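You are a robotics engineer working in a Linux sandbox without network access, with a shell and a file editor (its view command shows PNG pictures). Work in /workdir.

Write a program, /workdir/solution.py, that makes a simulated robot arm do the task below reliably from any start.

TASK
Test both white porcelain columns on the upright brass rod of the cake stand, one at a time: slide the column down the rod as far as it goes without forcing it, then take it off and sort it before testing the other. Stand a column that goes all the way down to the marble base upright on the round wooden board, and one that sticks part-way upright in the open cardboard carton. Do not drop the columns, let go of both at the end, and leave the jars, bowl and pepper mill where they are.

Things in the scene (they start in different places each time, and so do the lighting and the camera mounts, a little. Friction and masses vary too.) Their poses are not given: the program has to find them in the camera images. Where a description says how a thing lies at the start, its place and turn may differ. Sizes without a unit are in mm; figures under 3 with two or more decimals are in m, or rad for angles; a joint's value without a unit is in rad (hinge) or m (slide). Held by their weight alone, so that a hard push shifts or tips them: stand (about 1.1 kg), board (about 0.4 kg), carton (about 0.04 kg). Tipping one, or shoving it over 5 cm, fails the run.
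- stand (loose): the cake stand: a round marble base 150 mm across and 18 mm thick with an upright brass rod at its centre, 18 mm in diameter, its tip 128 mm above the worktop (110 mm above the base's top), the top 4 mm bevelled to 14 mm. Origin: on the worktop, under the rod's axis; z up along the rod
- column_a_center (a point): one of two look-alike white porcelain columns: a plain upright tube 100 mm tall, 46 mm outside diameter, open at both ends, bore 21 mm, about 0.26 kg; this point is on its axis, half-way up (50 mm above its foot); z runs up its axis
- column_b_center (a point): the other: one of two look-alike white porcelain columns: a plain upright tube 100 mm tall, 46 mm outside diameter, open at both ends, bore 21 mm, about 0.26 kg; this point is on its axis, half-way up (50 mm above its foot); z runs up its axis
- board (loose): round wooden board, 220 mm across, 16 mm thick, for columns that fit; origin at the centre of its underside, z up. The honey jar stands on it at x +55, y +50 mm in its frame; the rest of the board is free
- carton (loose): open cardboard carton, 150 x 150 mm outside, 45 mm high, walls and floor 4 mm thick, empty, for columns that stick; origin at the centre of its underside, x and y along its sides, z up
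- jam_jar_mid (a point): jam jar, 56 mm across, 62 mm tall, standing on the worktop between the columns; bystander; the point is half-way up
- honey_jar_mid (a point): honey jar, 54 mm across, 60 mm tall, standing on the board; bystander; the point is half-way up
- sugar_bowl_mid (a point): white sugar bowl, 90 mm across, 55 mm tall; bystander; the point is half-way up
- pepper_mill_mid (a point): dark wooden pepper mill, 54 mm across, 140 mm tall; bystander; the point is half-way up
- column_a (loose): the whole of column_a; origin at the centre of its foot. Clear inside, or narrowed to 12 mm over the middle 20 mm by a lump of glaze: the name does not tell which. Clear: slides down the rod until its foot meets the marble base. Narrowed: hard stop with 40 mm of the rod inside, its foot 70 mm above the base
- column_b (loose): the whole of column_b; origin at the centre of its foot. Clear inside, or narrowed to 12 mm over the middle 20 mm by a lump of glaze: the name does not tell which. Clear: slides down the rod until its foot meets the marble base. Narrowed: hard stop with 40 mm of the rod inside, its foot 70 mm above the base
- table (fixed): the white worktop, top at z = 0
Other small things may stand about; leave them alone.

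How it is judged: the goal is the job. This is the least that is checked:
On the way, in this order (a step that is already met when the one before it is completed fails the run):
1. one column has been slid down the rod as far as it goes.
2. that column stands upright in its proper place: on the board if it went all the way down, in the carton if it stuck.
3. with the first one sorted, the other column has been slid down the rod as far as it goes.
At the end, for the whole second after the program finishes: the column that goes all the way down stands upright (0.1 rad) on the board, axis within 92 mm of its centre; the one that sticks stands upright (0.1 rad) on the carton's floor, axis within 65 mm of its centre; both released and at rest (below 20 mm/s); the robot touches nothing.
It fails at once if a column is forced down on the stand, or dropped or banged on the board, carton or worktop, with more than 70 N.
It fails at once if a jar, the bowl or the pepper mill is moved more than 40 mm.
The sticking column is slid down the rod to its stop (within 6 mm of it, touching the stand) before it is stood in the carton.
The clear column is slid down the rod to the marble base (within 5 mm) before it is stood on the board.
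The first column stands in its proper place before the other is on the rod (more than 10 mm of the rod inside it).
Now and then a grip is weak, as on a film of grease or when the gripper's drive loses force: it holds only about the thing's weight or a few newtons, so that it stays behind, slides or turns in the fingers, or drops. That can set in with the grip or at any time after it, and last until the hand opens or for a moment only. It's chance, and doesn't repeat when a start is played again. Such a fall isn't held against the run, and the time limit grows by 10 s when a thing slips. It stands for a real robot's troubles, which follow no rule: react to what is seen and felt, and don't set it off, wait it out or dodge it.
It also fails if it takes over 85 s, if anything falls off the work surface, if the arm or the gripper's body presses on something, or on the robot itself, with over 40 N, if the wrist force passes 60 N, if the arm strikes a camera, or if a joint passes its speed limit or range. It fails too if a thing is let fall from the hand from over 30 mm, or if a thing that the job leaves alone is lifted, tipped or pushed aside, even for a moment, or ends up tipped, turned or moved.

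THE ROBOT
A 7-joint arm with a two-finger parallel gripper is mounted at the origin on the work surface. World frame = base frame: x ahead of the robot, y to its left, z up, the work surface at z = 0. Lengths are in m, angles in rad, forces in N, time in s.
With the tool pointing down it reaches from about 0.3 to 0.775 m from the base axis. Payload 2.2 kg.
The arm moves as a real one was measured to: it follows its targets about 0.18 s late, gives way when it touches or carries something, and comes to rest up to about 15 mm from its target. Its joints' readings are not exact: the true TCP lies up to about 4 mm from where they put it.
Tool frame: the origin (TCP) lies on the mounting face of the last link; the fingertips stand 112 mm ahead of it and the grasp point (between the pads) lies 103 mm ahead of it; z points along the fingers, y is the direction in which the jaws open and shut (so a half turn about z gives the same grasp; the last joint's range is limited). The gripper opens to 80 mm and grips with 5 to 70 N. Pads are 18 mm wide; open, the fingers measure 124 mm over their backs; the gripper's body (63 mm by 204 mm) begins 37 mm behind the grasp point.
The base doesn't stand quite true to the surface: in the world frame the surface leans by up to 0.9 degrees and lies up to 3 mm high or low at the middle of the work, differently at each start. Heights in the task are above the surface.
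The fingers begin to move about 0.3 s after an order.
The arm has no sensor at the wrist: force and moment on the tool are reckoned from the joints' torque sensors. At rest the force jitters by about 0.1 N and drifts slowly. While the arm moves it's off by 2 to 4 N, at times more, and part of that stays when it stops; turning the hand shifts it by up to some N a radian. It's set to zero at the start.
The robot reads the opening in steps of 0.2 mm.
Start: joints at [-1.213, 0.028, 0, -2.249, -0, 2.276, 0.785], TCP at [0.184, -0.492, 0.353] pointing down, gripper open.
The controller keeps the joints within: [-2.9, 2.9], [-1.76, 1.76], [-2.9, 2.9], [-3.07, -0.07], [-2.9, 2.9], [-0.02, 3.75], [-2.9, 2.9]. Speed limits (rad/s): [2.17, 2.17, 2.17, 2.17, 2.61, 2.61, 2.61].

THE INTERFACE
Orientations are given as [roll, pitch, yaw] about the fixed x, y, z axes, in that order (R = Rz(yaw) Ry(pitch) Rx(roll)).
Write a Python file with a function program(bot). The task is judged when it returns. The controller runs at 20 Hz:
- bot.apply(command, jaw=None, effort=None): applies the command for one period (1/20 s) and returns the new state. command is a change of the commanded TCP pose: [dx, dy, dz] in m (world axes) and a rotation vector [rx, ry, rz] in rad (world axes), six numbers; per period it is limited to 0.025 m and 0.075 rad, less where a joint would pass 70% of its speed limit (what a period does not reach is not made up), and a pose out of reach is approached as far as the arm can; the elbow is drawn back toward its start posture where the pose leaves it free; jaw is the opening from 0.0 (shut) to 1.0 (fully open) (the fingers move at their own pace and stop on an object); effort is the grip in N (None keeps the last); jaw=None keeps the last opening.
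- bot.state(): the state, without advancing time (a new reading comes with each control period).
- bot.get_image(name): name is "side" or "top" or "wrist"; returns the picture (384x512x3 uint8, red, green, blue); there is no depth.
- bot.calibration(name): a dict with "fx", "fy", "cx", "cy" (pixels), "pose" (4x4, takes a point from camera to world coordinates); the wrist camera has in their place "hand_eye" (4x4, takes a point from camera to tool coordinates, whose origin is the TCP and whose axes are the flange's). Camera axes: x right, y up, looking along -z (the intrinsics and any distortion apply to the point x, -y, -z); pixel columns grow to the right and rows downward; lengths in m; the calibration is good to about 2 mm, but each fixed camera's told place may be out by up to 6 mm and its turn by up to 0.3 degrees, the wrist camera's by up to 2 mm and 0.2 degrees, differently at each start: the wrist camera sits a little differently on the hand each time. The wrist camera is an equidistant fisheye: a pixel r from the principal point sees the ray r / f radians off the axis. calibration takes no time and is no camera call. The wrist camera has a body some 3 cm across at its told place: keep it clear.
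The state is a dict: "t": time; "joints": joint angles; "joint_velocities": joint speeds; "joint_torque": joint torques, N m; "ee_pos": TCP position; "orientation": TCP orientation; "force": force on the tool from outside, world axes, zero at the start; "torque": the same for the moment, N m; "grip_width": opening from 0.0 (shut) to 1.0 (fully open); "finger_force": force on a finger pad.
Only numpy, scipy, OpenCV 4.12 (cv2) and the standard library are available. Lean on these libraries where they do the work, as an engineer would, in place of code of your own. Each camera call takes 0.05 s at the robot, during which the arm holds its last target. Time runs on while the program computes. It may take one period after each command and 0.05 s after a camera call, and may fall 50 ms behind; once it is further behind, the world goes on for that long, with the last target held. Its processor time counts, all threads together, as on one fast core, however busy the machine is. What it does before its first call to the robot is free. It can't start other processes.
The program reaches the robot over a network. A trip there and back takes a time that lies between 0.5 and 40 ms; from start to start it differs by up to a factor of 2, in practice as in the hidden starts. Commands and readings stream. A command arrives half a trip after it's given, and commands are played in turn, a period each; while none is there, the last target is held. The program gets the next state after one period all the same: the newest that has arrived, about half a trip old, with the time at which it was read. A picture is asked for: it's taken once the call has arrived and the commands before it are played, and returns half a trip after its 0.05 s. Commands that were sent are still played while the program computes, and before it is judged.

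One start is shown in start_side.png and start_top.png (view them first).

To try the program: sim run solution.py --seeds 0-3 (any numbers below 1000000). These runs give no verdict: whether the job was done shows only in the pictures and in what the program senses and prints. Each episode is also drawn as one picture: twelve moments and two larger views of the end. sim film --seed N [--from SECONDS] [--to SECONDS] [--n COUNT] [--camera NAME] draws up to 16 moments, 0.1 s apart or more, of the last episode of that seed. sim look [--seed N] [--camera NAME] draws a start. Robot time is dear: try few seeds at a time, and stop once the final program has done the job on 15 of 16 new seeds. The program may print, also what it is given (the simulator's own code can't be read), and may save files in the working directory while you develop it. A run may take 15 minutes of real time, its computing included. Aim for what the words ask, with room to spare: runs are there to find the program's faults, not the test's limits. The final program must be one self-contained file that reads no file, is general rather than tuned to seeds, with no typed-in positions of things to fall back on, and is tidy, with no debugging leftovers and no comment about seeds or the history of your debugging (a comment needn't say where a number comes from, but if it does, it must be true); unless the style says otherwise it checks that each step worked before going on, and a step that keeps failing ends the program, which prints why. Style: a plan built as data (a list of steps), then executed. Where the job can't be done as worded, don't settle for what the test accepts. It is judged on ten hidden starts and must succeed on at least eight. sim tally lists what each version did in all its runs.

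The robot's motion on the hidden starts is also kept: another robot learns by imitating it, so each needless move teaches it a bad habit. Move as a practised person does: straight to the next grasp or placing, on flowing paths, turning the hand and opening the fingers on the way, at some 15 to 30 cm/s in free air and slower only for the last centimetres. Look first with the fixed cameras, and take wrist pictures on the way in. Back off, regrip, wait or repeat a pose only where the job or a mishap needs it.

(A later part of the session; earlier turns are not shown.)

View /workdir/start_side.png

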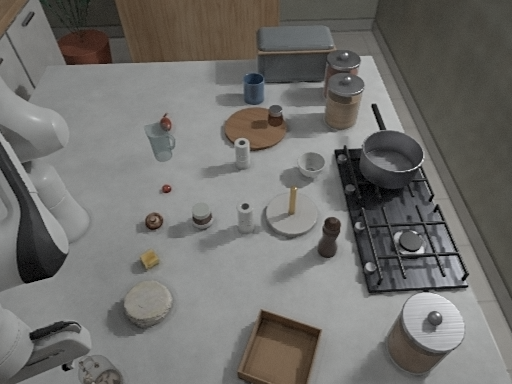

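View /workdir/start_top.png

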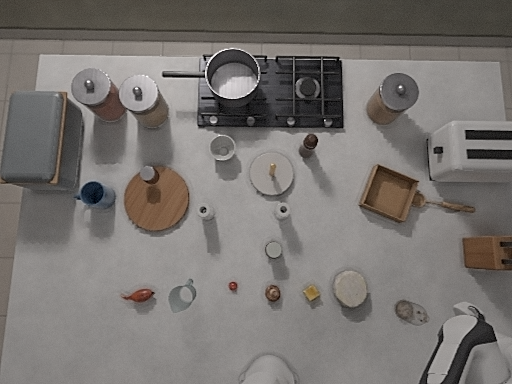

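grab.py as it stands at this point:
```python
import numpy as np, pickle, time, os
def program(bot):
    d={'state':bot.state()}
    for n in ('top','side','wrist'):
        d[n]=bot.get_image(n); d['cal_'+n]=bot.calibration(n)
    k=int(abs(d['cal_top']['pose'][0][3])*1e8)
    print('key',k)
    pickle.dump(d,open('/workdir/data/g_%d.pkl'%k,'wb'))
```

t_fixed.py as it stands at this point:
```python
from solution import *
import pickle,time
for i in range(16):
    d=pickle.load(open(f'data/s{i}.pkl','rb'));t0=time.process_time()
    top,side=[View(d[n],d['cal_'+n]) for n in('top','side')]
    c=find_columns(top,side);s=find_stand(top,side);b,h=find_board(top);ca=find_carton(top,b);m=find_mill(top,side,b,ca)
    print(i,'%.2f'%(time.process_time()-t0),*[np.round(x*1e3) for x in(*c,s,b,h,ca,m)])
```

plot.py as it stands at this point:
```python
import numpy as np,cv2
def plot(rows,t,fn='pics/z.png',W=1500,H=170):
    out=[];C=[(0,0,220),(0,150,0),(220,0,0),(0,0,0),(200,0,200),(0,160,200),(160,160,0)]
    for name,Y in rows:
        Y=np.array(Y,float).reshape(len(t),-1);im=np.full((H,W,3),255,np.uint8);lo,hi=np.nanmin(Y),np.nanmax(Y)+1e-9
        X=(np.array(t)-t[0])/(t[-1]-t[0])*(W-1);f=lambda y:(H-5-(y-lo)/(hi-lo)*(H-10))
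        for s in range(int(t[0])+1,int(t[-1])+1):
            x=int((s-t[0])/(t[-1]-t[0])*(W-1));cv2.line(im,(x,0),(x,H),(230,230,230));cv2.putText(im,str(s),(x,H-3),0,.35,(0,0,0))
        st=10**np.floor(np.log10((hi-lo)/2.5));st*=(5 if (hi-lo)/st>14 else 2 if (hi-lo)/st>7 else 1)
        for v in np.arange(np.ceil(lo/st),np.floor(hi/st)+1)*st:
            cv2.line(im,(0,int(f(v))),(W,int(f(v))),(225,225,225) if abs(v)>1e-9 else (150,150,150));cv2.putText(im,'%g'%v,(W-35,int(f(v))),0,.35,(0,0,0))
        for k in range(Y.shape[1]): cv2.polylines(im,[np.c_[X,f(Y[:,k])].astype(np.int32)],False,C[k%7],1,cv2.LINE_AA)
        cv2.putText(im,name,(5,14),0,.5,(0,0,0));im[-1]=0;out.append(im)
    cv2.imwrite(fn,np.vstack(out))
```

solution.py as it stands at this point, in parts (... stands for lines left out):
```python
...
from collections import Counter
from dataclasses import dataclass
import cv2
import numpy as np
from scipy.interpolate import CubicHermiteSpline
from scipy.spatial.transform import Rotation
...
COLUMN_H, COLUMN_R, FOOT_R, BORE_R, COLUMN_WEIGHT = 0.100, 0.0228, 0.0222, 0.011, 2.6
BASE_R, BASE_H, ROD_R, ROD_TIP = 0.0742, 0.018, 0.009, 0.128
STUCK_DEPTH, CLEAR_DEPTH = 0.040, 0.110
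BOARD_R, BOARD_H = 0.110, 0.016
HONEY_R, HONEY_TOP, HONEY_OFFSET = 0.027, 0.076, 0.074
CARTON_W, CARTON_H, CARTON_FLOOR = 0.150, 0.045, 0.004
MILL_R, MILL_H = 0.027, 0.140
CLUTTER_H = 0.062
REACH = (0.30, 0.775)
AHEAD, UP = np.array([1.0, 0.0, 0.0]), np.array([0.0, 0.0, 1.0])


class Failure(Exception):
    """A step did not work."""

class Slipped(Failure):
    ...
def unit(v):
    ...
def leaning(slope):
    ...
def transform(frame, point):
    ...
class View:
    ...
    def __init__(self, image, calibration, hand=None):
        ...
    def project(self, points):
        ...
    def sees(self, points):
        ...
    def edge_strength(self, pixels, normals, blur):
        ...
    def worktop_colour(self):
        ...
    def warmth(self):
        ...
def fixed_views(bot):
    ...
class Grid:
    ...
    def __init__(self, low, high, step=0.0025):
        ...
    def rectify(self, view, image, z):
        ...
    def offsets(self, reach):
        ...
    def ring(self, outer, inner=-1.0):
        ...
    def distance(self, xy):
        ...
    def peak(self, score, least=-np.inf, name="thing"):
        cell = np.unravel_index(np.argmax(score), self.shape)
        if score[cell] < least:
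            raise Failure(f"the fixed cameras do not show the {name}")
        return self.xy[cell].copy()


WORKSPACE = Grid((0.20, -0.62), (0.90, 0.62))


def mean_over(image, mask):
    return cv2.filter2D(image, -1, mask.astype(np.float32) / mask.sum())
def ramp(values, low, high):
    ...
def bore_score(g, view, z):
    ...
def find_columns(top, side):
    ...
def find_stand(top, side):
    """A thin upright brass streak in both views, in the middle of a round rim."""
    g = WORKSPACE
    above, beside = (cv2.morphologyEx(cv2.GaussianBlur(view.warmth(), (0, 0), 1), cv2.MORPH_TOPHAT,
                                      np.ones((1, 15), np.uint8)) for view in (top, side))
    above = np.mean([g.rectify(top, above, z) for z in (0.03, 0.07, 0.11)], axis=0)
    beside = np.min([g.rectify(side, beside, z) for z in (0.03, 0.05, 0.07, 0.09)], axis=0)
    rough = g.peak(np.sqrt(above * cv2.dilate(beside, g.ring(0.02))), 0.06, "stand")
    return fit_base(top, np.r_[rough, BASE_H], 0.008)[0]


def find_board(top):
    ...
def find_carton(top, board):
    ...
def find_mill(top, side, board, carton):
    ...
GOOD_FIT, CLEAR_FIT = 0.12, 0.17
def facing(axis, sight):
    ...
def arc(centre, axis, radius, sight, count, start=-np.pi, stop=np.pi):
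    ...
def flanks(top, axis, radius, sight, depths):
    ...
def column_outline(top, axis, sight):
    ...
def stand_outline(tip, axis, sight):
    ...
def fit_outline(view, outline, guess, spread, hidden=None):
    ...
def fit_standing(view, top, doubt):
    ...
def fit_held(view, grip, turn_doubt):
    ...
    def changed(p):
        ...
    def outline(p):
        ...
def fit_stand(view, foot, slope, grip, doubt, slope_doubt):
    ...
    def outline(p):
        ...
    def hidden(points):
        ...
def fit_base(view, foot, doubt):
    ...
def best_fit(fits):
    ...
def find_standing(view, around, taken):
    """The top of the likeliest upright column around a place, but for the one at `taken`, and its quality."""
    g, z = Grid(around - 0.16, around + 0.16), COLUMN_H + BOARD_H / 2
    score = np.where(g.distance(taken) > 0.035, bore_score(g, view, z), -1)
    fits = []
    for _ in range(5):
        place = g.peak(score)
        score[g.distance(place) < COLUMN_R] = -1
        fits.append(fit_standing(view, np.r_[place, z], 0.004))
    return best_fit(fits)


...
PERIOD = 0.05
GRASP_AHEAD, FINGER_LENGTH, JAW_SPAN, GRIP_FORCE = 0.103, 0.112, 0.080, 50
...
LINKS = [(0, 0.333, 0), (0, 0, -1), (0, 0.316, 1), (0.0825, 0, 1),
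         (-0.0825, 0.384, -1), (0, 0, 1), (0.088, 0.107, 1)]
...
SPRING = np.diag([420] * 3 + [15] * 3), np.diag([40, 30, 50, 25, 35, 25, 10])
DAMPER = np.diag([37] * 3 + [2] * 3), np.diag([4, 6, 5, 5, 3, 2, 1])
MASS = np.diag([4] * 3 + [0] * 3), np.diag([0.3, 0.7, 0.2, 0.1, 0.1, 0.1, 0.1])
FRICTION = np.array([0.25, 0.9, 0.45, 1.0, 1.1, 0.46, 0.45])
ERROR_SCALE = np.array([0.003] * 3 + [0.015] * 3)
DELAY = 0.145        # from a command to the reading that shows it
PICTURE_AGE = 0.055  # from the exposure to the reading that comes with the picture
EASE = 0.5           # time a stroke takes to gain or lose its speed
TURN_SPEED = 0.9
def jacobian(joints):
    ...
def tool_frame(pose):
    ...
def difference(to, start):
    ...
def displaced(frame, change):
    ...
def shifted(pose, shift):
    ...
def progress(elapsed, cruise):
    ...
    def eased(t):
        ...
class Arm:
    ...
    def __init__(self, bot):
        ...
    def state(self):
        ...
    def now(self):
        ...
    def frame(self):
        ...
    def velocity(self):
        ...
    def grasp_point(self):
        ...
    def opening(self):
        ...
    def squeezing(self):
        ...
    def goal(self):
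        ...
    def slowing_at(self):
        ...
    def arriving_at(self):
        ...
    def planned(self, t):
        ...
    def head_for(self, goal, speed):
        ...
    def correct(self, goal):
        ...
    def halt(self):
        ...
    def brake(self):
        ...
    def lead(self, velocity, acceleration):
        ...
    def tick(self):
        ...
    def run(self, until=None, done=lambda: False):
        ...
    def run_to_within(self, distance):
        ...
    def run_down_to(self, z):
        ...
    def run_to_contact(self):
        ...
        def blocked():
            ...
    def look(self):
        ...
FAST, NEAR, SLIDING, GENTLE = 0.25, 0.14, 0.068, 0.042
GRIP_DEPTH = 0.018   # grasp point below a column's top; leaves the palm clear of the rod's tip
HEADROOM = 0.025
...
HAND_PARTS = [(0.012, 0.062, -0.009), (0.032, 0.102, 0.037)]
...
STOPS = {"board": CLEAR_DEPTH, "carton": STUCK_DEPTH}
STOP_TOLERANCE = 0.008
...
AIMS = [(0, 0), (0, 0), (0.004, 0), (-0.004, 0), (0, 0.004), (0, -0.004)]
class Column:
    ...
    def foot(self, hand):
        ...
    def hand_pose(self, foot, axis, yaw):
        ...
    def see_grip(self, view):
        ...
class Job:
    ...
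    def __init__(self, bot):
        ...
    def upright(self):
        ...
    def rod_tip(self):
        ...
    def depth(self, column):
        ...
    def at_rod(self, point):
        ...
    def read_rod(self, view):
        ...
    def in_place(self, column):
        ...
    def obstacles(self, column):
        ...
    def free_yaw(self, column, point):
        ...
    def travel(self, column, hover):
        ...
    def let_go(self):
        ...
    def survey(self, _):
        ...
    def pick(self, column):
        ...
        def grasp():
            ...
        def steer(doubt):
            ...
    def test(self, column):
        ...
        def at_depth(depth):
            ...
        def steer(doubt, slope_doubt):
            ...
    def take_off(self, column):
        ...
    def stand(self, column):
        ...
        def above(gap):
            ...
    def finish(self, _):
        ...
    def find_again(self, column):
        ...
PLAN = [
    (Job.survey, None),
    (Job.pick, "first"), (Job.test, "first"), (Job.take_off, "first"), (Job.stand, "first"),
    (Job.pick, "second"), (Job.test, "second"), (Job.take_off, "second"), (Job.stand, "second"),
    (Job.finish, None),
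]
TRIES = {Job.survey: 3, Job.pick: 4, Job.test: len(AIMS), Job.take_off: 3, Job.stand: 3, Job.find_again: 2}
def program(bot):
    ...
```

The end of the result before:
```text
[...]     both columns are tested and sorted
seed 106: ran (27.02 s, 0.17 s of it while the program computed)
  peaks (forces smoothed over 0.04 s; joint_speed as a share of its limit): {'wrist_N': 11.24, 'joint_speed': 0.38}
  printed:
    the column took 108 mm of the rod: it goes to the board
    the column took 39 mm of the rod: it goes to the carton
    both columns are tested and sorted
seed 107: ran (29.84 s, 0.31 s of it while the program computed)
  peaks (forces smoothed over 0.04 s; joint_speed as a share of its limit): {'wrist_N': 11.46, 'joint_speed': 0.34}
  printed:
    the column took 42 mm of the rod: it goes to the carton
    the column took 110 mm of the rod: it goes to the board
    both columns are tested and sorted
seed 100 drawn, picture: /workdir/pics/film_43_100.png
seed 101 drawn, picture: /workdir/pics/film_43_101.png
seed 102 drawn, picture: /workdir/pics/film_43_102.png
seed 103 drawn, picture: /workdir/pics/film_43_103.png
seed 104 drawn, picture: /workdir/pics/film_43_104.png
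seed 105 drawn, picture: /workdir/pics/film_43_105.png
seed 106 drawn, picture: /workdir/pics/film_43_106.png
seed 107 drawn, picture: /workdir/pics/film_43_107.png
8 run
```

```bash
cd /workdir; sim run solution.py --seeds 108-115 | grep -v -E "drawn|printed"; python3 - <<'E'
import cv2,glob,numpy as np
for k,r in enumerate((range(100,108),range(108,116))):
    I=[]
    for s in r:
        im=cv2.imread(sorted(glob.glob(f'pics/film_*_{s}.png'))[-1])[675:];im=cv2.resize(im,None,fx=.8,fy=.8,interpolation=cv2.INTER_AREA);cv2.putText(im,str(s),(10,340),0,1,(0,255,255),2);I.append(im)
    cv2.imwrite(f'pics/ends{k}.png',np.vstack([np.hstack(I[i:i+2]) for i in range(0,8,2)]))
E
```

View /workdir/pics/ends0.png

View /workdir/pics/ends1.png

```text
seed 108: ran (12.29 s, 0.2 s of it while the program computed)
  peaks (forces smoothed over 0.04 s; joint_speed as a share of its limit): {'wrist_N': 6.05, 'joint_speed': 0.58}
    test: the wrist camera does not show the stand
    test: the wrist camera does not show the stand
    test: the wrist camera does not show the stand
    test: the wrist camera does not show the stand
    test: the wrist camera does not show the stand
    test: the wrist camera does not show the stand
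    giving up: test keeps failing
seed 109: ran (27.25 s, 0.18 s of it while the program computed)
  peaks (forces smoothed over 0.04 s; joint_speed as a share of its limit): {'wrist_N': 9.26, 'joint_speed': 0.4}
    the column took 39 mm of the rod: it goes to the carton
    the column took 108 mm of the rod: it goes to the board
    both columns are tested and sorted
seed 110: ran (27.52 s, 0.24 s of it while the program computed)
  peaks (forces smoothed over 0.04 s; joint_speed as a share of its limit): {'wrist_N': 9.9, 'joint_speed': 0.33}
    the column took 109 mm of the rod: it goes to the board
    the column took 40 mm of the rod: it goes to the carton
    both columns are tested and sorted
seed 111: ran (29.0 s, 0.19 s of it while the program computed)
  peaks (forces smoothed over 0.04 s; joint_speed as a share of its limit): {'wrist_N': 8.87, 'joint_speed': 0.34}
    the column took 39 mm of the rod: it goes to the carton
    the column took 110 mm of the rod: it goes to the board
    both columns are tested and sorted
seed 112: ran (28.05 s, 0.16 s of it while the program computed)
  peaks (forces smoothed over 0.04 s; joint_speed as a share of its limit): {'wrist_N': 12.44, 'joint_speed': 0.36}
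    the column took 40 mm of the rod: it goes to the carton
    the column took 110 mm of the rod: it goes to the board
    both columns are tested and sorted
seed 113: ran (27.06 s, 0.17 s of it while the program computed)
  peaks (forces smoothed over 0.04 s; joint_speed as a share of its limit): {'wrist_N': 8.74, 'joint_speed': 0.31}
    the column took 108 mm of the rod: it goes to the board
    the column took 39 mm of the rod: it goes to the carton
    both columns are tested and sorted
seed 114: ran (29.56 s, 0.22 s of it while the program computed)
  peaks (forces smoothed over 0.04 s; joint_speed as a share of its limit): {'wrist_N': 9.07, 'joint_speed': 0.29}
    the column took 39 mm of the rod: it goes to the carton
    the column took 109 mm of the rod: it goes to the board
    both columns are tested and sorted
seed 115: ran (28.02 s, 0.18 s of it while the program computed)
  peaks (forces smoothed over 0.04 s; joint_speed as a share of its limit): {'wrist_N': 9.65, 'joint_speed': 0.31}
    the column took 109 mm of the rod: it goes to the board
    the column took 41 mm of the rod: it goes to the carton
    both columns are tested and sorted
8 run
```

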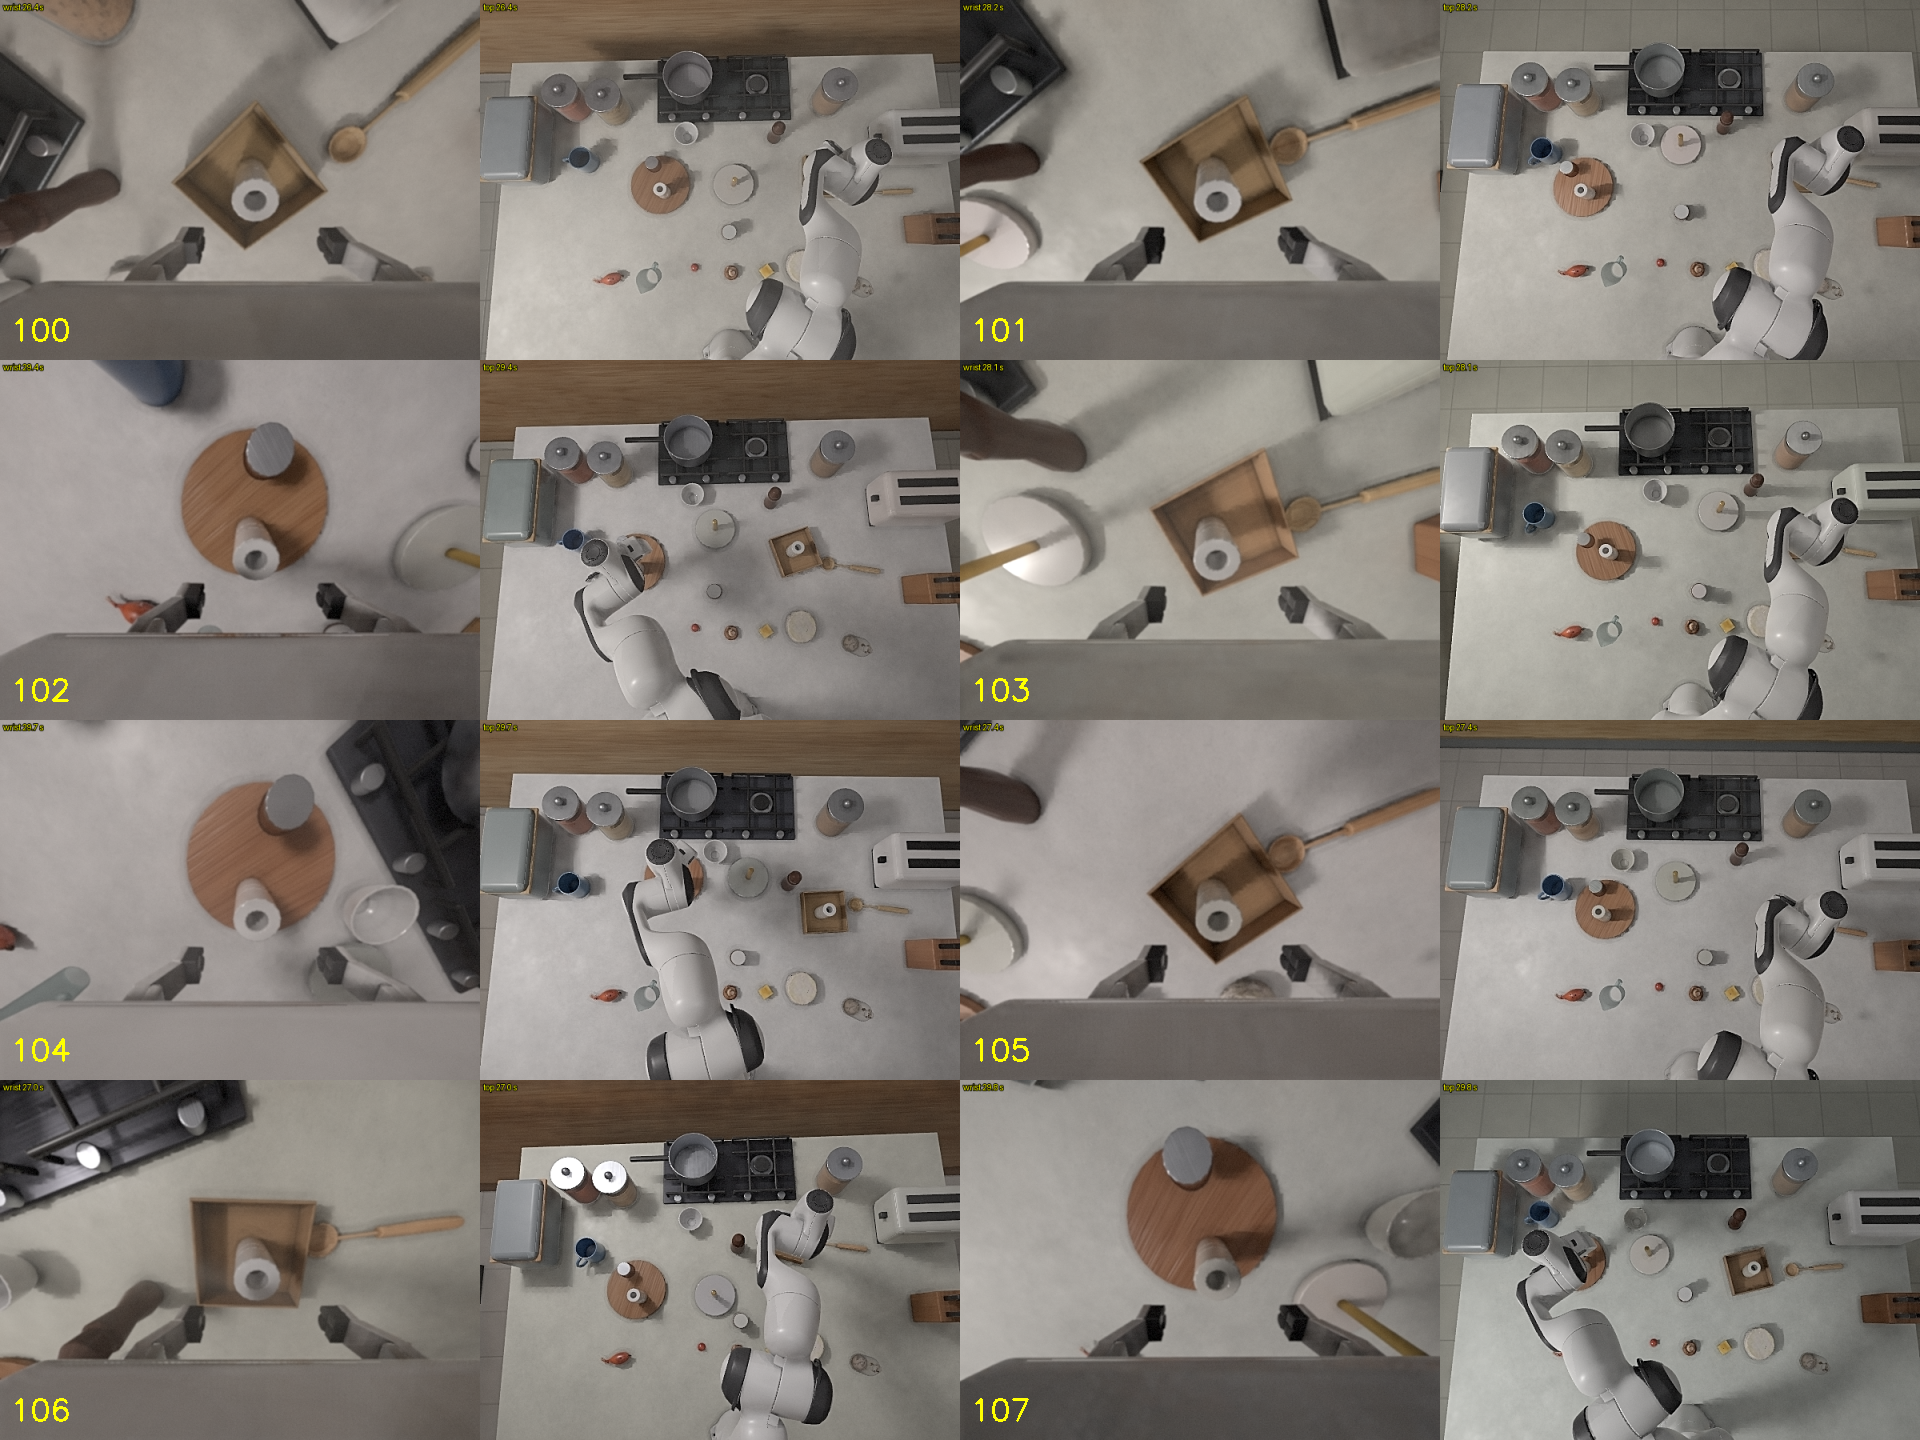

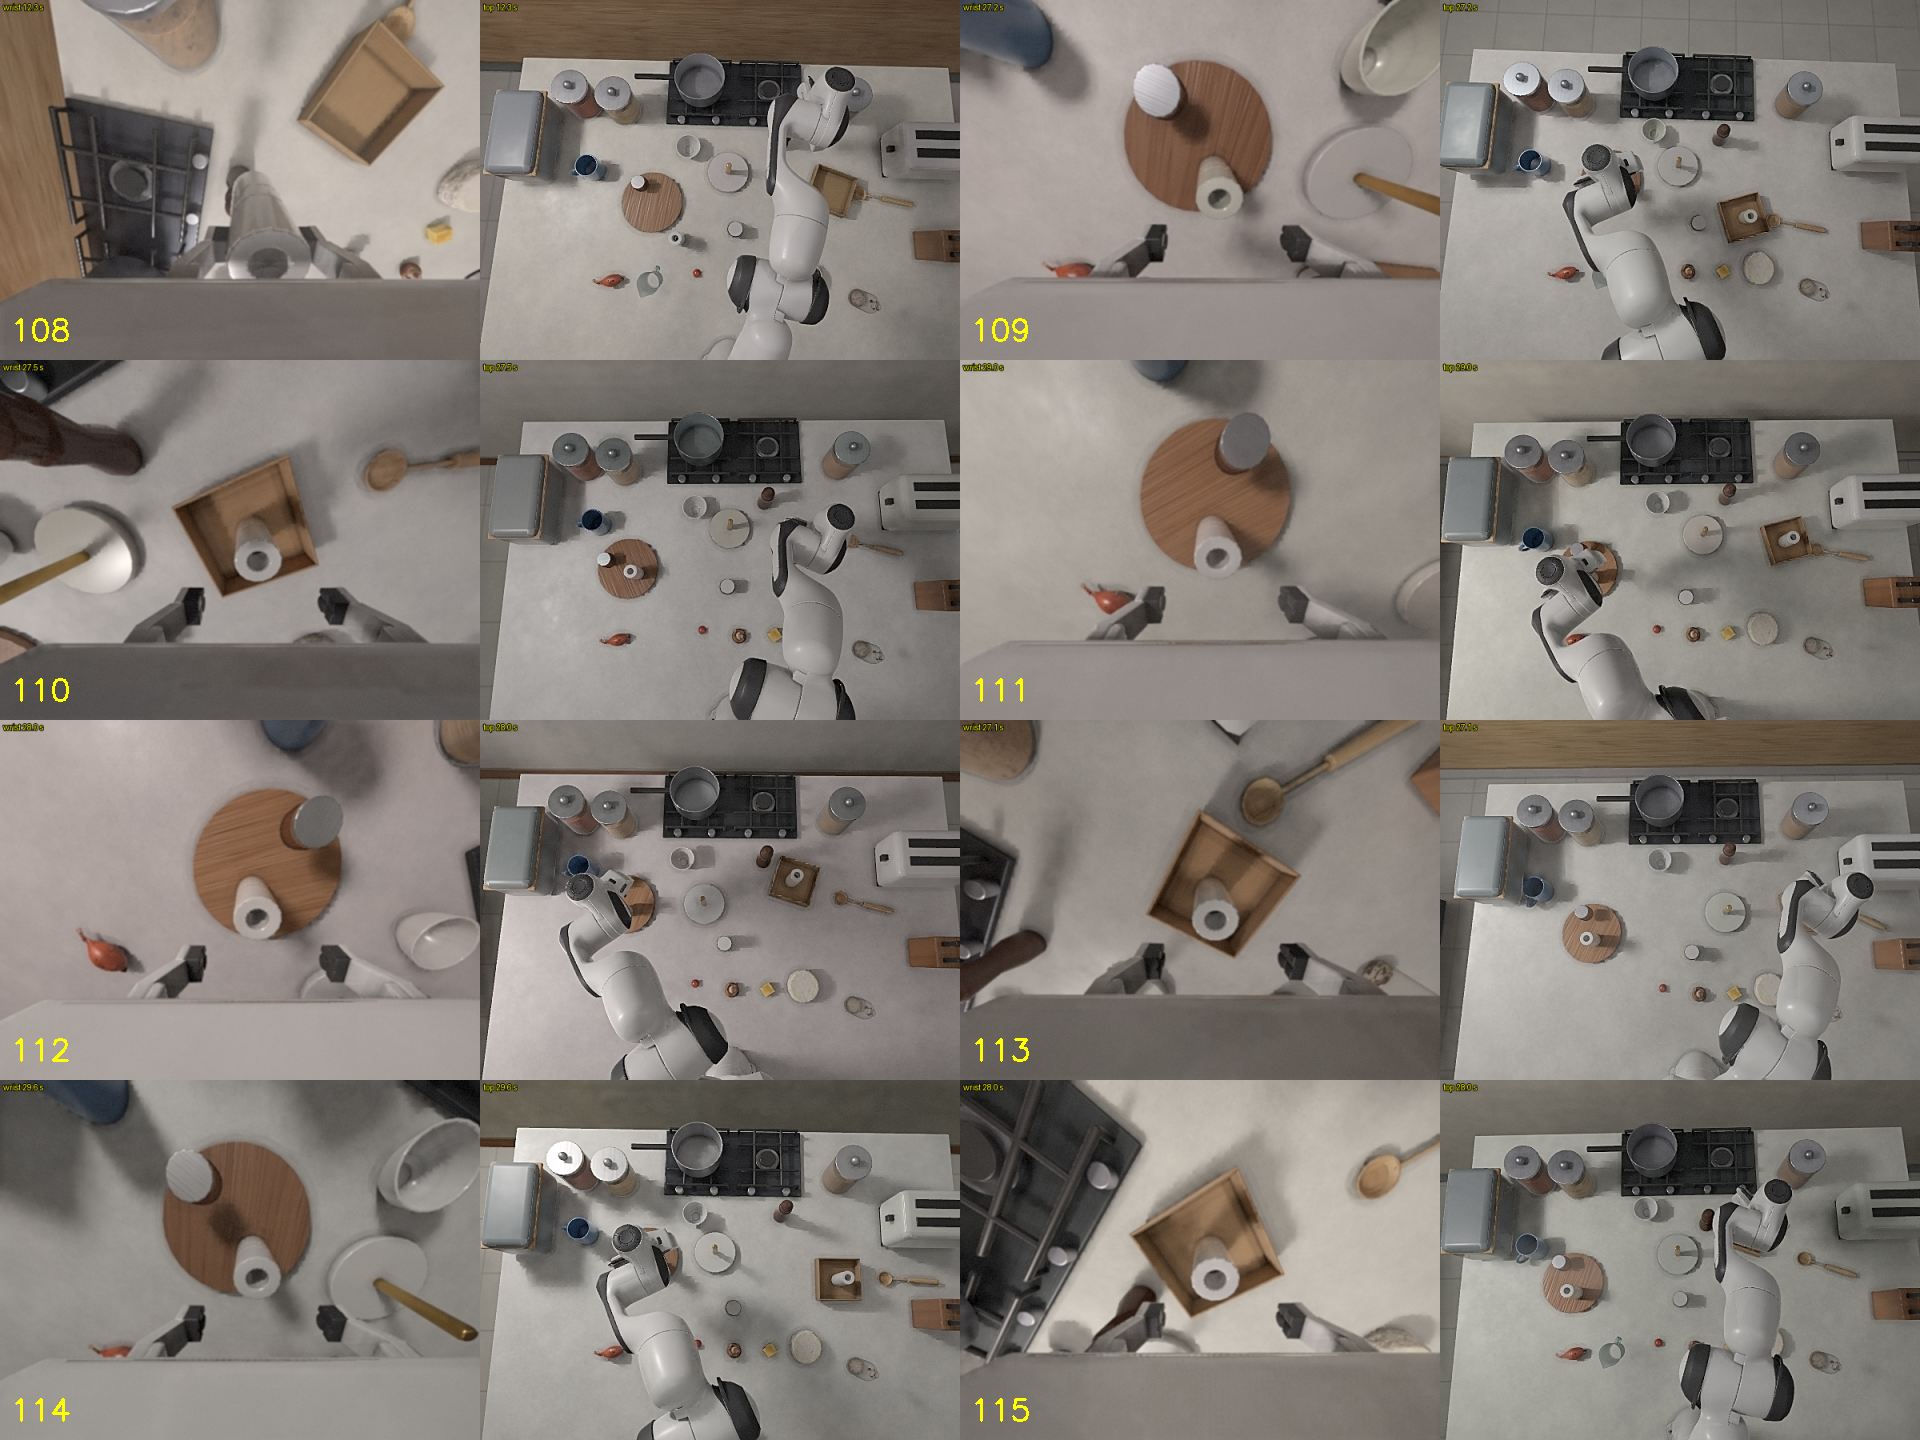

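```bash
cd /workdir; cp solution.py v2.py; sim run grab.py --seeds 108,200-230 | grep -E "^seed [0-9]+:|key" | paste - - | awk '{gsub(":","",$2); print $2,$NF}' | while read s k; do mv data/g_$k.pkl data/s$s.pkl; done
python3 - <<'E'
s=open('solution.py').read()
def rep(a,b):
    global s
    assert s.count(a)==1,(a,s.count(a)); s=s.replace(a,b)
rep('''    rough = g.peak(np.sqrt(above * cv2.dilate(beside, g.ring(0.02))), 0.06, "stand")
    return fit_base(top, np.r_[rough, BASE_H], 0.008)[0]
''','''    streaks = g.peaks(above * cv2.dilate(beside, g.ring(0.02)), 3, BASE_R)
    foot, quality = best_fit(fit_base(top, np.r_[place, BASE_H], 0.008) for place in streaks)
    if quality < CLEAR_FIT:
        raise Failure("the fixed cameras do not show the stand")
    return foot
''')
rep('''        return self.xy[cell].copy()
''','''        return self.xy[cell].copy()

    def peaks(self, score, count, apart):
        for _ in range(count):
            place = self.peak(score)
            score = np.where(self.distance(place) < apart, -np.inf, score)
            yield place
''')
rep('''    fits = []
    for _ in range(5):
        place = g.peak(score)
        score[g.distance(place) < COLUMN_R] = -1
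        fits.append(fit_standing(view, np.r_[place, z], 0.004))
    return best_fit(fits)
''','''    return best_fit(fit_standing(view, np.r_[place, z], 0.004) for place in g.peaks(score, 5, COLUMN_R))
''')
rep("REACH = (0.30, 0.775)","REACH = 0.775");s=s.replace("REACH[1]","REACH")
open('solution.py','w').write(s)
E
cat > t_fixed.py <<'E'
import solution as S
from solution import *
import pickle,glob
pk=Grid.peak;out=[]
def peak(g,score,least=-np.inf,name=None):
    p=pk(g,score)
    if name and g is WORKSPACE: out.append('%s %.2f/%.2f'%(name[:6],score.max(),np.where(g.distance(p)>(.03 if name[0]=='h' else .07 if 'col' in name or 'pep' in name else .12),score,0).max()))
    return p
Grid.peak=peak;fb=S.fit_base
def f(*a): r=fb(*a);out.append('%.2f'%r[1]);return r
S.fit_base=f;ims=[]
for i in sorted(int(x[6:-4]) for x in glob.glob('data/s*.pkl')):
    d=pickle.load(open(f'data/s{i}.pkl','rb'));out.clear()
    top,side=[View(d[n],d['cal_'+n]) for n in('top','side')]
    c=find_columns(top,side);s=find_stand(top,side);b,h=find_board(top);ca=find_carton(top,b);m=find_mill(top,side,b,ca)
    print(i,' '.join(out[1:]),'r %.2f %.2f'%(np.hypot(*s[:2]),np.hypot(*ca)));im=d['top'][:,:,::-1].copy()
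    for p,z,col in zip((*c,s[:2],b,h,ca,m),(.1,.1,.018,.016,.076,.045,.14),[(0,0,255)]*2+[(255,0,0),(0,255,0),(255,0,255),(0,255,255),(255,255,0)]): cv2.circle(im,tuple(np.round(top.project([*p,z])).astype(int)),3,col,-1)
    ims.append(im[110:290,100:420])
cv2.imwrite('pics/z.png',np.vstack([np.hstack(ims[r:r+6]) for r in range(0,48,6)]))
E
OMP_NUM_THREADS=1 python3 t_fixed.py
```

View /workdir/pics/z.png

```text
0 second 0.53/0.04 0.46 0.04 0.06 board 0.79/0.30 honey  0.39/0.17 carton 0.99/0.27 pepper 0.67/0.27 r 0.59 0.64
1 second 0.55/0.01 0.45 0.02 0.08 board 0.83/0.36 honey  0.53/0.23 carton 0.97/0.32 pepper 0.59/0.26 r 0.59 0.59
2 second 0.53/0.02 0.23 0.08 0.10 board 0.79/0.30 honey  0.60/0.27 carton 0.98/0.26 pepper 0.66/0.33 r 0.68 0.60
3 second 0.48/0.05 0.47 0.09 0.07 board 0.83/0.34 honey  0.53/0.23 carton 0.94/0.29 pepper 0.68/0.32 r 0.59 0.65
4 second 0.50/0.03 0.45 0.02 0.06 board 0.83/0.29 honey  0.47/0.20 carton 1.00/0.28 pepper 0.59/0.31 r 0.66 0.62
5 second 0.47/0.01 0.27 0.04 0.07 board 0.82/0.35 honey  0.50/0.23 carton 0.93/0.30 pepper 0.66/0.32 r 0.52 0.71
6 second 0.56/0.02 0.44 0.03 0.07 board 0.81/0.27 honey  0.61/0.28 carton 0.99/0.29 pepper 0.64/0.21 r 0.63 0.62
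7 second 0.54/0.01 0.38 0.04 0.01 board 0.84/0.35 honey  0.63/0.26 carton 0.97/0.29 pepper 0.67/0.30 r 0.62 0.66
8 second 0.42/0.04 0.39 0.08 0.08 board 0.83/0.34 honey  0.69/0.27 carton 0.93/0.29 pepper 0.64/0.27 r 0.58 0.69
9 second 0.42/0.05 0.39 0.08 0.10 board 0.78/0.36 honey  0.54/0.26 carton 0.98/0.26 pepper 0.67/0.34 r 0.48 0.67
10 second 0.50/0.03 0.42 0.08 0.06 board 0.82/0.27 honey  0.73/0.27 carton 0.99/0.26 pepper 0.46/0.30 r 0.67 0.56
11 second 0.43/0.01 0.38 0.11 0.07 board 0.82/0.35 honey  0.47/0.19 carton 0.95/0.29 pepper 0.41/0.29 r 0.54 0.59
12 second 0.48/0.01 0.47 0.05 0.10 board 0.83/0.32 honey  0.49/0.21 carton 0.93/0.30 pepper 0.62/0.34 r 0.56 0.60
13 second 0.52/0.02 0.40 0.03 0.13 board 0.77/0.36 honey  0.54/0.31 carton 0.93/0.24 pepper 0.63/0.27 r 0.72 0.66
14 second 0.54/0.04 0.22 0.14 0.04 board 0.80/0.29 honey  0.52/0.30 carton 1.00/0.29 pepper 0.61/0.31 r 0.50 0.60
15 second 0.45/0.00 0.36 0.16 0.02 board 0.80/0.36 honey  0.63/0.27 carton 0.98/0.28 pepper 0.69/0.27 r 0.67 0.71
108 second 0.47/0.03 0.01 0.40 0.05 board 0.75/0.36 honey  0.62/0.27 carton 0.97/0.30 pepper 0.66/0.31 r 0.65 0.68
200 second 0.47/0.01 0.00 0.06 0.21 board 0.79/0.35 honey  0.50/0.29 carton 0.96/0.30 pepper 0.63/0.29 r 0.53 0.68
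201 second 0.50/0.04 0.45 0.07 0.04 board 0.81/0.28 honey  0.47/0.19 carton 0.99/0.29 pepper 0.68/0.19 r 0.61 0.55
202 second 0.52/0.01 0.08 0.45 0.15 board 0.83/0.37 honey  0.67/0.26 carton 0.97/0.18 pepper 0.67/0.32 r 0.55 0.68
203 second 0.57/0.02 0.45 0.06 0.12 board 0.82/0.33 honey  0.54/0.23 carton 0.94/0.31 pepper 0.66/0.29 r 0.61 0.63
204 second 0.52/0.04 0.46 0.16 0.02 board 0.83/0.31 honey  0.47/0.18 carton 1.00/0.25 pepper 0.66/0.25 r 0.69 0.69
205 second 0.46/0.02 0.25 0.08 0.09 board 0.81/0.38 honey  0.67/0.28 carton 0.98/0.29 pepper 0.66/0.33 r 0.66 0.71
206 second 0.42/0.02 0.41 0.04 0.08 board 0.62/0.32 honey  0.57/0.40 carton 0.98/0.27 pepper 0.53/0.23 r 0.47 0.66
207 second 0.53/0.01 0.40 0.07 0.14 board 0.83/0.29 honey  0.75/0.30 carton 0.99/0.15 pepper 0.65/0.18 r 0.68 0.58
208 second 0.56/0.02 0.26 0.06 0.05 board 0.83/0.35 honey  0.52/0.22 carton 0.96/0.28 pepper 0.63/0.25 r 0.65 0.64
209 second 0.44/0.03 0.09 0.42 0.12 board 0.82/0.35 honey  0.64/0.26 carton 0.96/0.28 pepper 0.51/0.26 r 0.61 0.70
210 second 0.47/0.03 0.25 0.01 0.06 board 0.83/0.34 honey  0.61/0.26 carton 0.95/0.28 pepper 0.68/0.28 r 0.67 0.54
211 second 0.49/0.03 0.39 0.06 0.14 board 0.82/0.32 honey  0.50/0.20 carton 1.00/0.30 pepper 0.54/0.33 r 0.61 0.67
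212 second 0.42/0.01 0.43 0.05 0.10 board 0.80/0.35 honey  0.60/0.25 carton 0.95/0.29 pepper 0.68/0.35 r 0.56 0.65
213 second 0.46/0.01 0.36 0.04 0.09 board 0.80/0.34 honey  0.75/0.34 carton 0.97/0.27 pepper 0.52/0.25 r 0.71 0.66
214 second 0.43/0.04 0.47 0.11 0.13 board 0.75/0.32 honey  0.65/0.28 carton 0.93/0.25 pepper 0.55/0.27 r 0.52 0.71
215 second 0.52/0.01 0.14 0.48 0.09 board 0.81/0.30 honey  0.50/0.24 carton 0.93/0.30 pepper 0.60/0.35 r 0.56 0.62
216 second 0.42/0.07 0.25 0.08 0.12 board 0.83/0.37 honey  0.56/0.24 carton 0.97/0.28 pepper 0.55/0.30 r 0.55 0.65
217 second 0.42/0.08 0.22 0.06 0.08 board 0.74/0.32 honey  0.54/0.28 carton 0.92/0.28 pepper 0.62/0.29 r 0.54 0.70
218 second 0.51/0.04 0.44 0.13 -0.02 board 0.82/0.36 honey  0.64/0.29 carton 0.96/0.28 pepper 0.68/0.30 r 0.68 0.68
219 second 0.45/0.00 0.26 0.10 0.00 board 0.78/0.34 honey  0.54/0.23 carton 0.95/0.26 pepper 0.36/0.25 r 0.67 0.71
220 second 0.53/0.01 0.42 0.09 0.07 board 0.81/0.30 honey  0.58/0.24 carton 0.94/0.26 pepper 0.58/0.23 r 0.59 0.60
221 second 0.49/0.06 0.24 0.02 0.04 board 0.83/0.29 honey  0.51/0.22 carton 0.95/0.27 pepper 0.64/0.29 r 0.56 0.61
222 second 0.47/0.01 0.45 0.06 0.03 board 0.81/0.32 honey  0.60/0.27 carton 0.95/0.26 pepper 0.67/0.23 r 0.59 0.60
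223 second 0.47/0.01 0.39 -0.01 0.11 board 0.80/0.35 honey  0.49/0.22 carton 0.94/0.28 pepper 0.54/0.33 r 0.53 0.67
224 second 0.46/0.01 0.47 0.05 0.13 board 0.79/0.30 honey  0.63/0.29 carton 0.96/0.29 pepper 0.59/0.32 r 0.65 0.67
225 second 0.61/0.02 0.06 0.38 0.07 board 0.83/0.33 honey  0.57/0.25 carton 0.93/0.28 pepper 0.69/0.28 r 0.62 0.55
226 second 0.55/0.02 0.07 0.42 0.10 board 0.83/0.34 honey  0.71/0.27 carton 0.98/0.15 pepper 0.66/0.31 r 0.69 0.55
227 second 0.42/0.01 0.48 0.07 0.09 board 0.82/0.33 honey  0.60/0.24 carton 0.97/0.28 pepper 0.64/0.14 r 0.62 0.64
228 second 0.47/0.06 0.41 0.06 0.04 board 0.82/0.33 honey  0.68/0.27 carton 0.93/0.30 pepper 0.50/0.24 r 0.60 0.61
229 second 0.56/0.01 0.42 0.13 0.06 board 0.79/0.33 honey  0.56/0.23 carton 0.95/0.29 pepper 0.62/0.31 r 0.53 0.68
230 second 0.49/0.01 0.24 0.05 0.08 board 0.82/0.29 honey  0.53/0.23 carton 1.00/0.30 pepper 0.59/0.30 r 0.57 0.62
```

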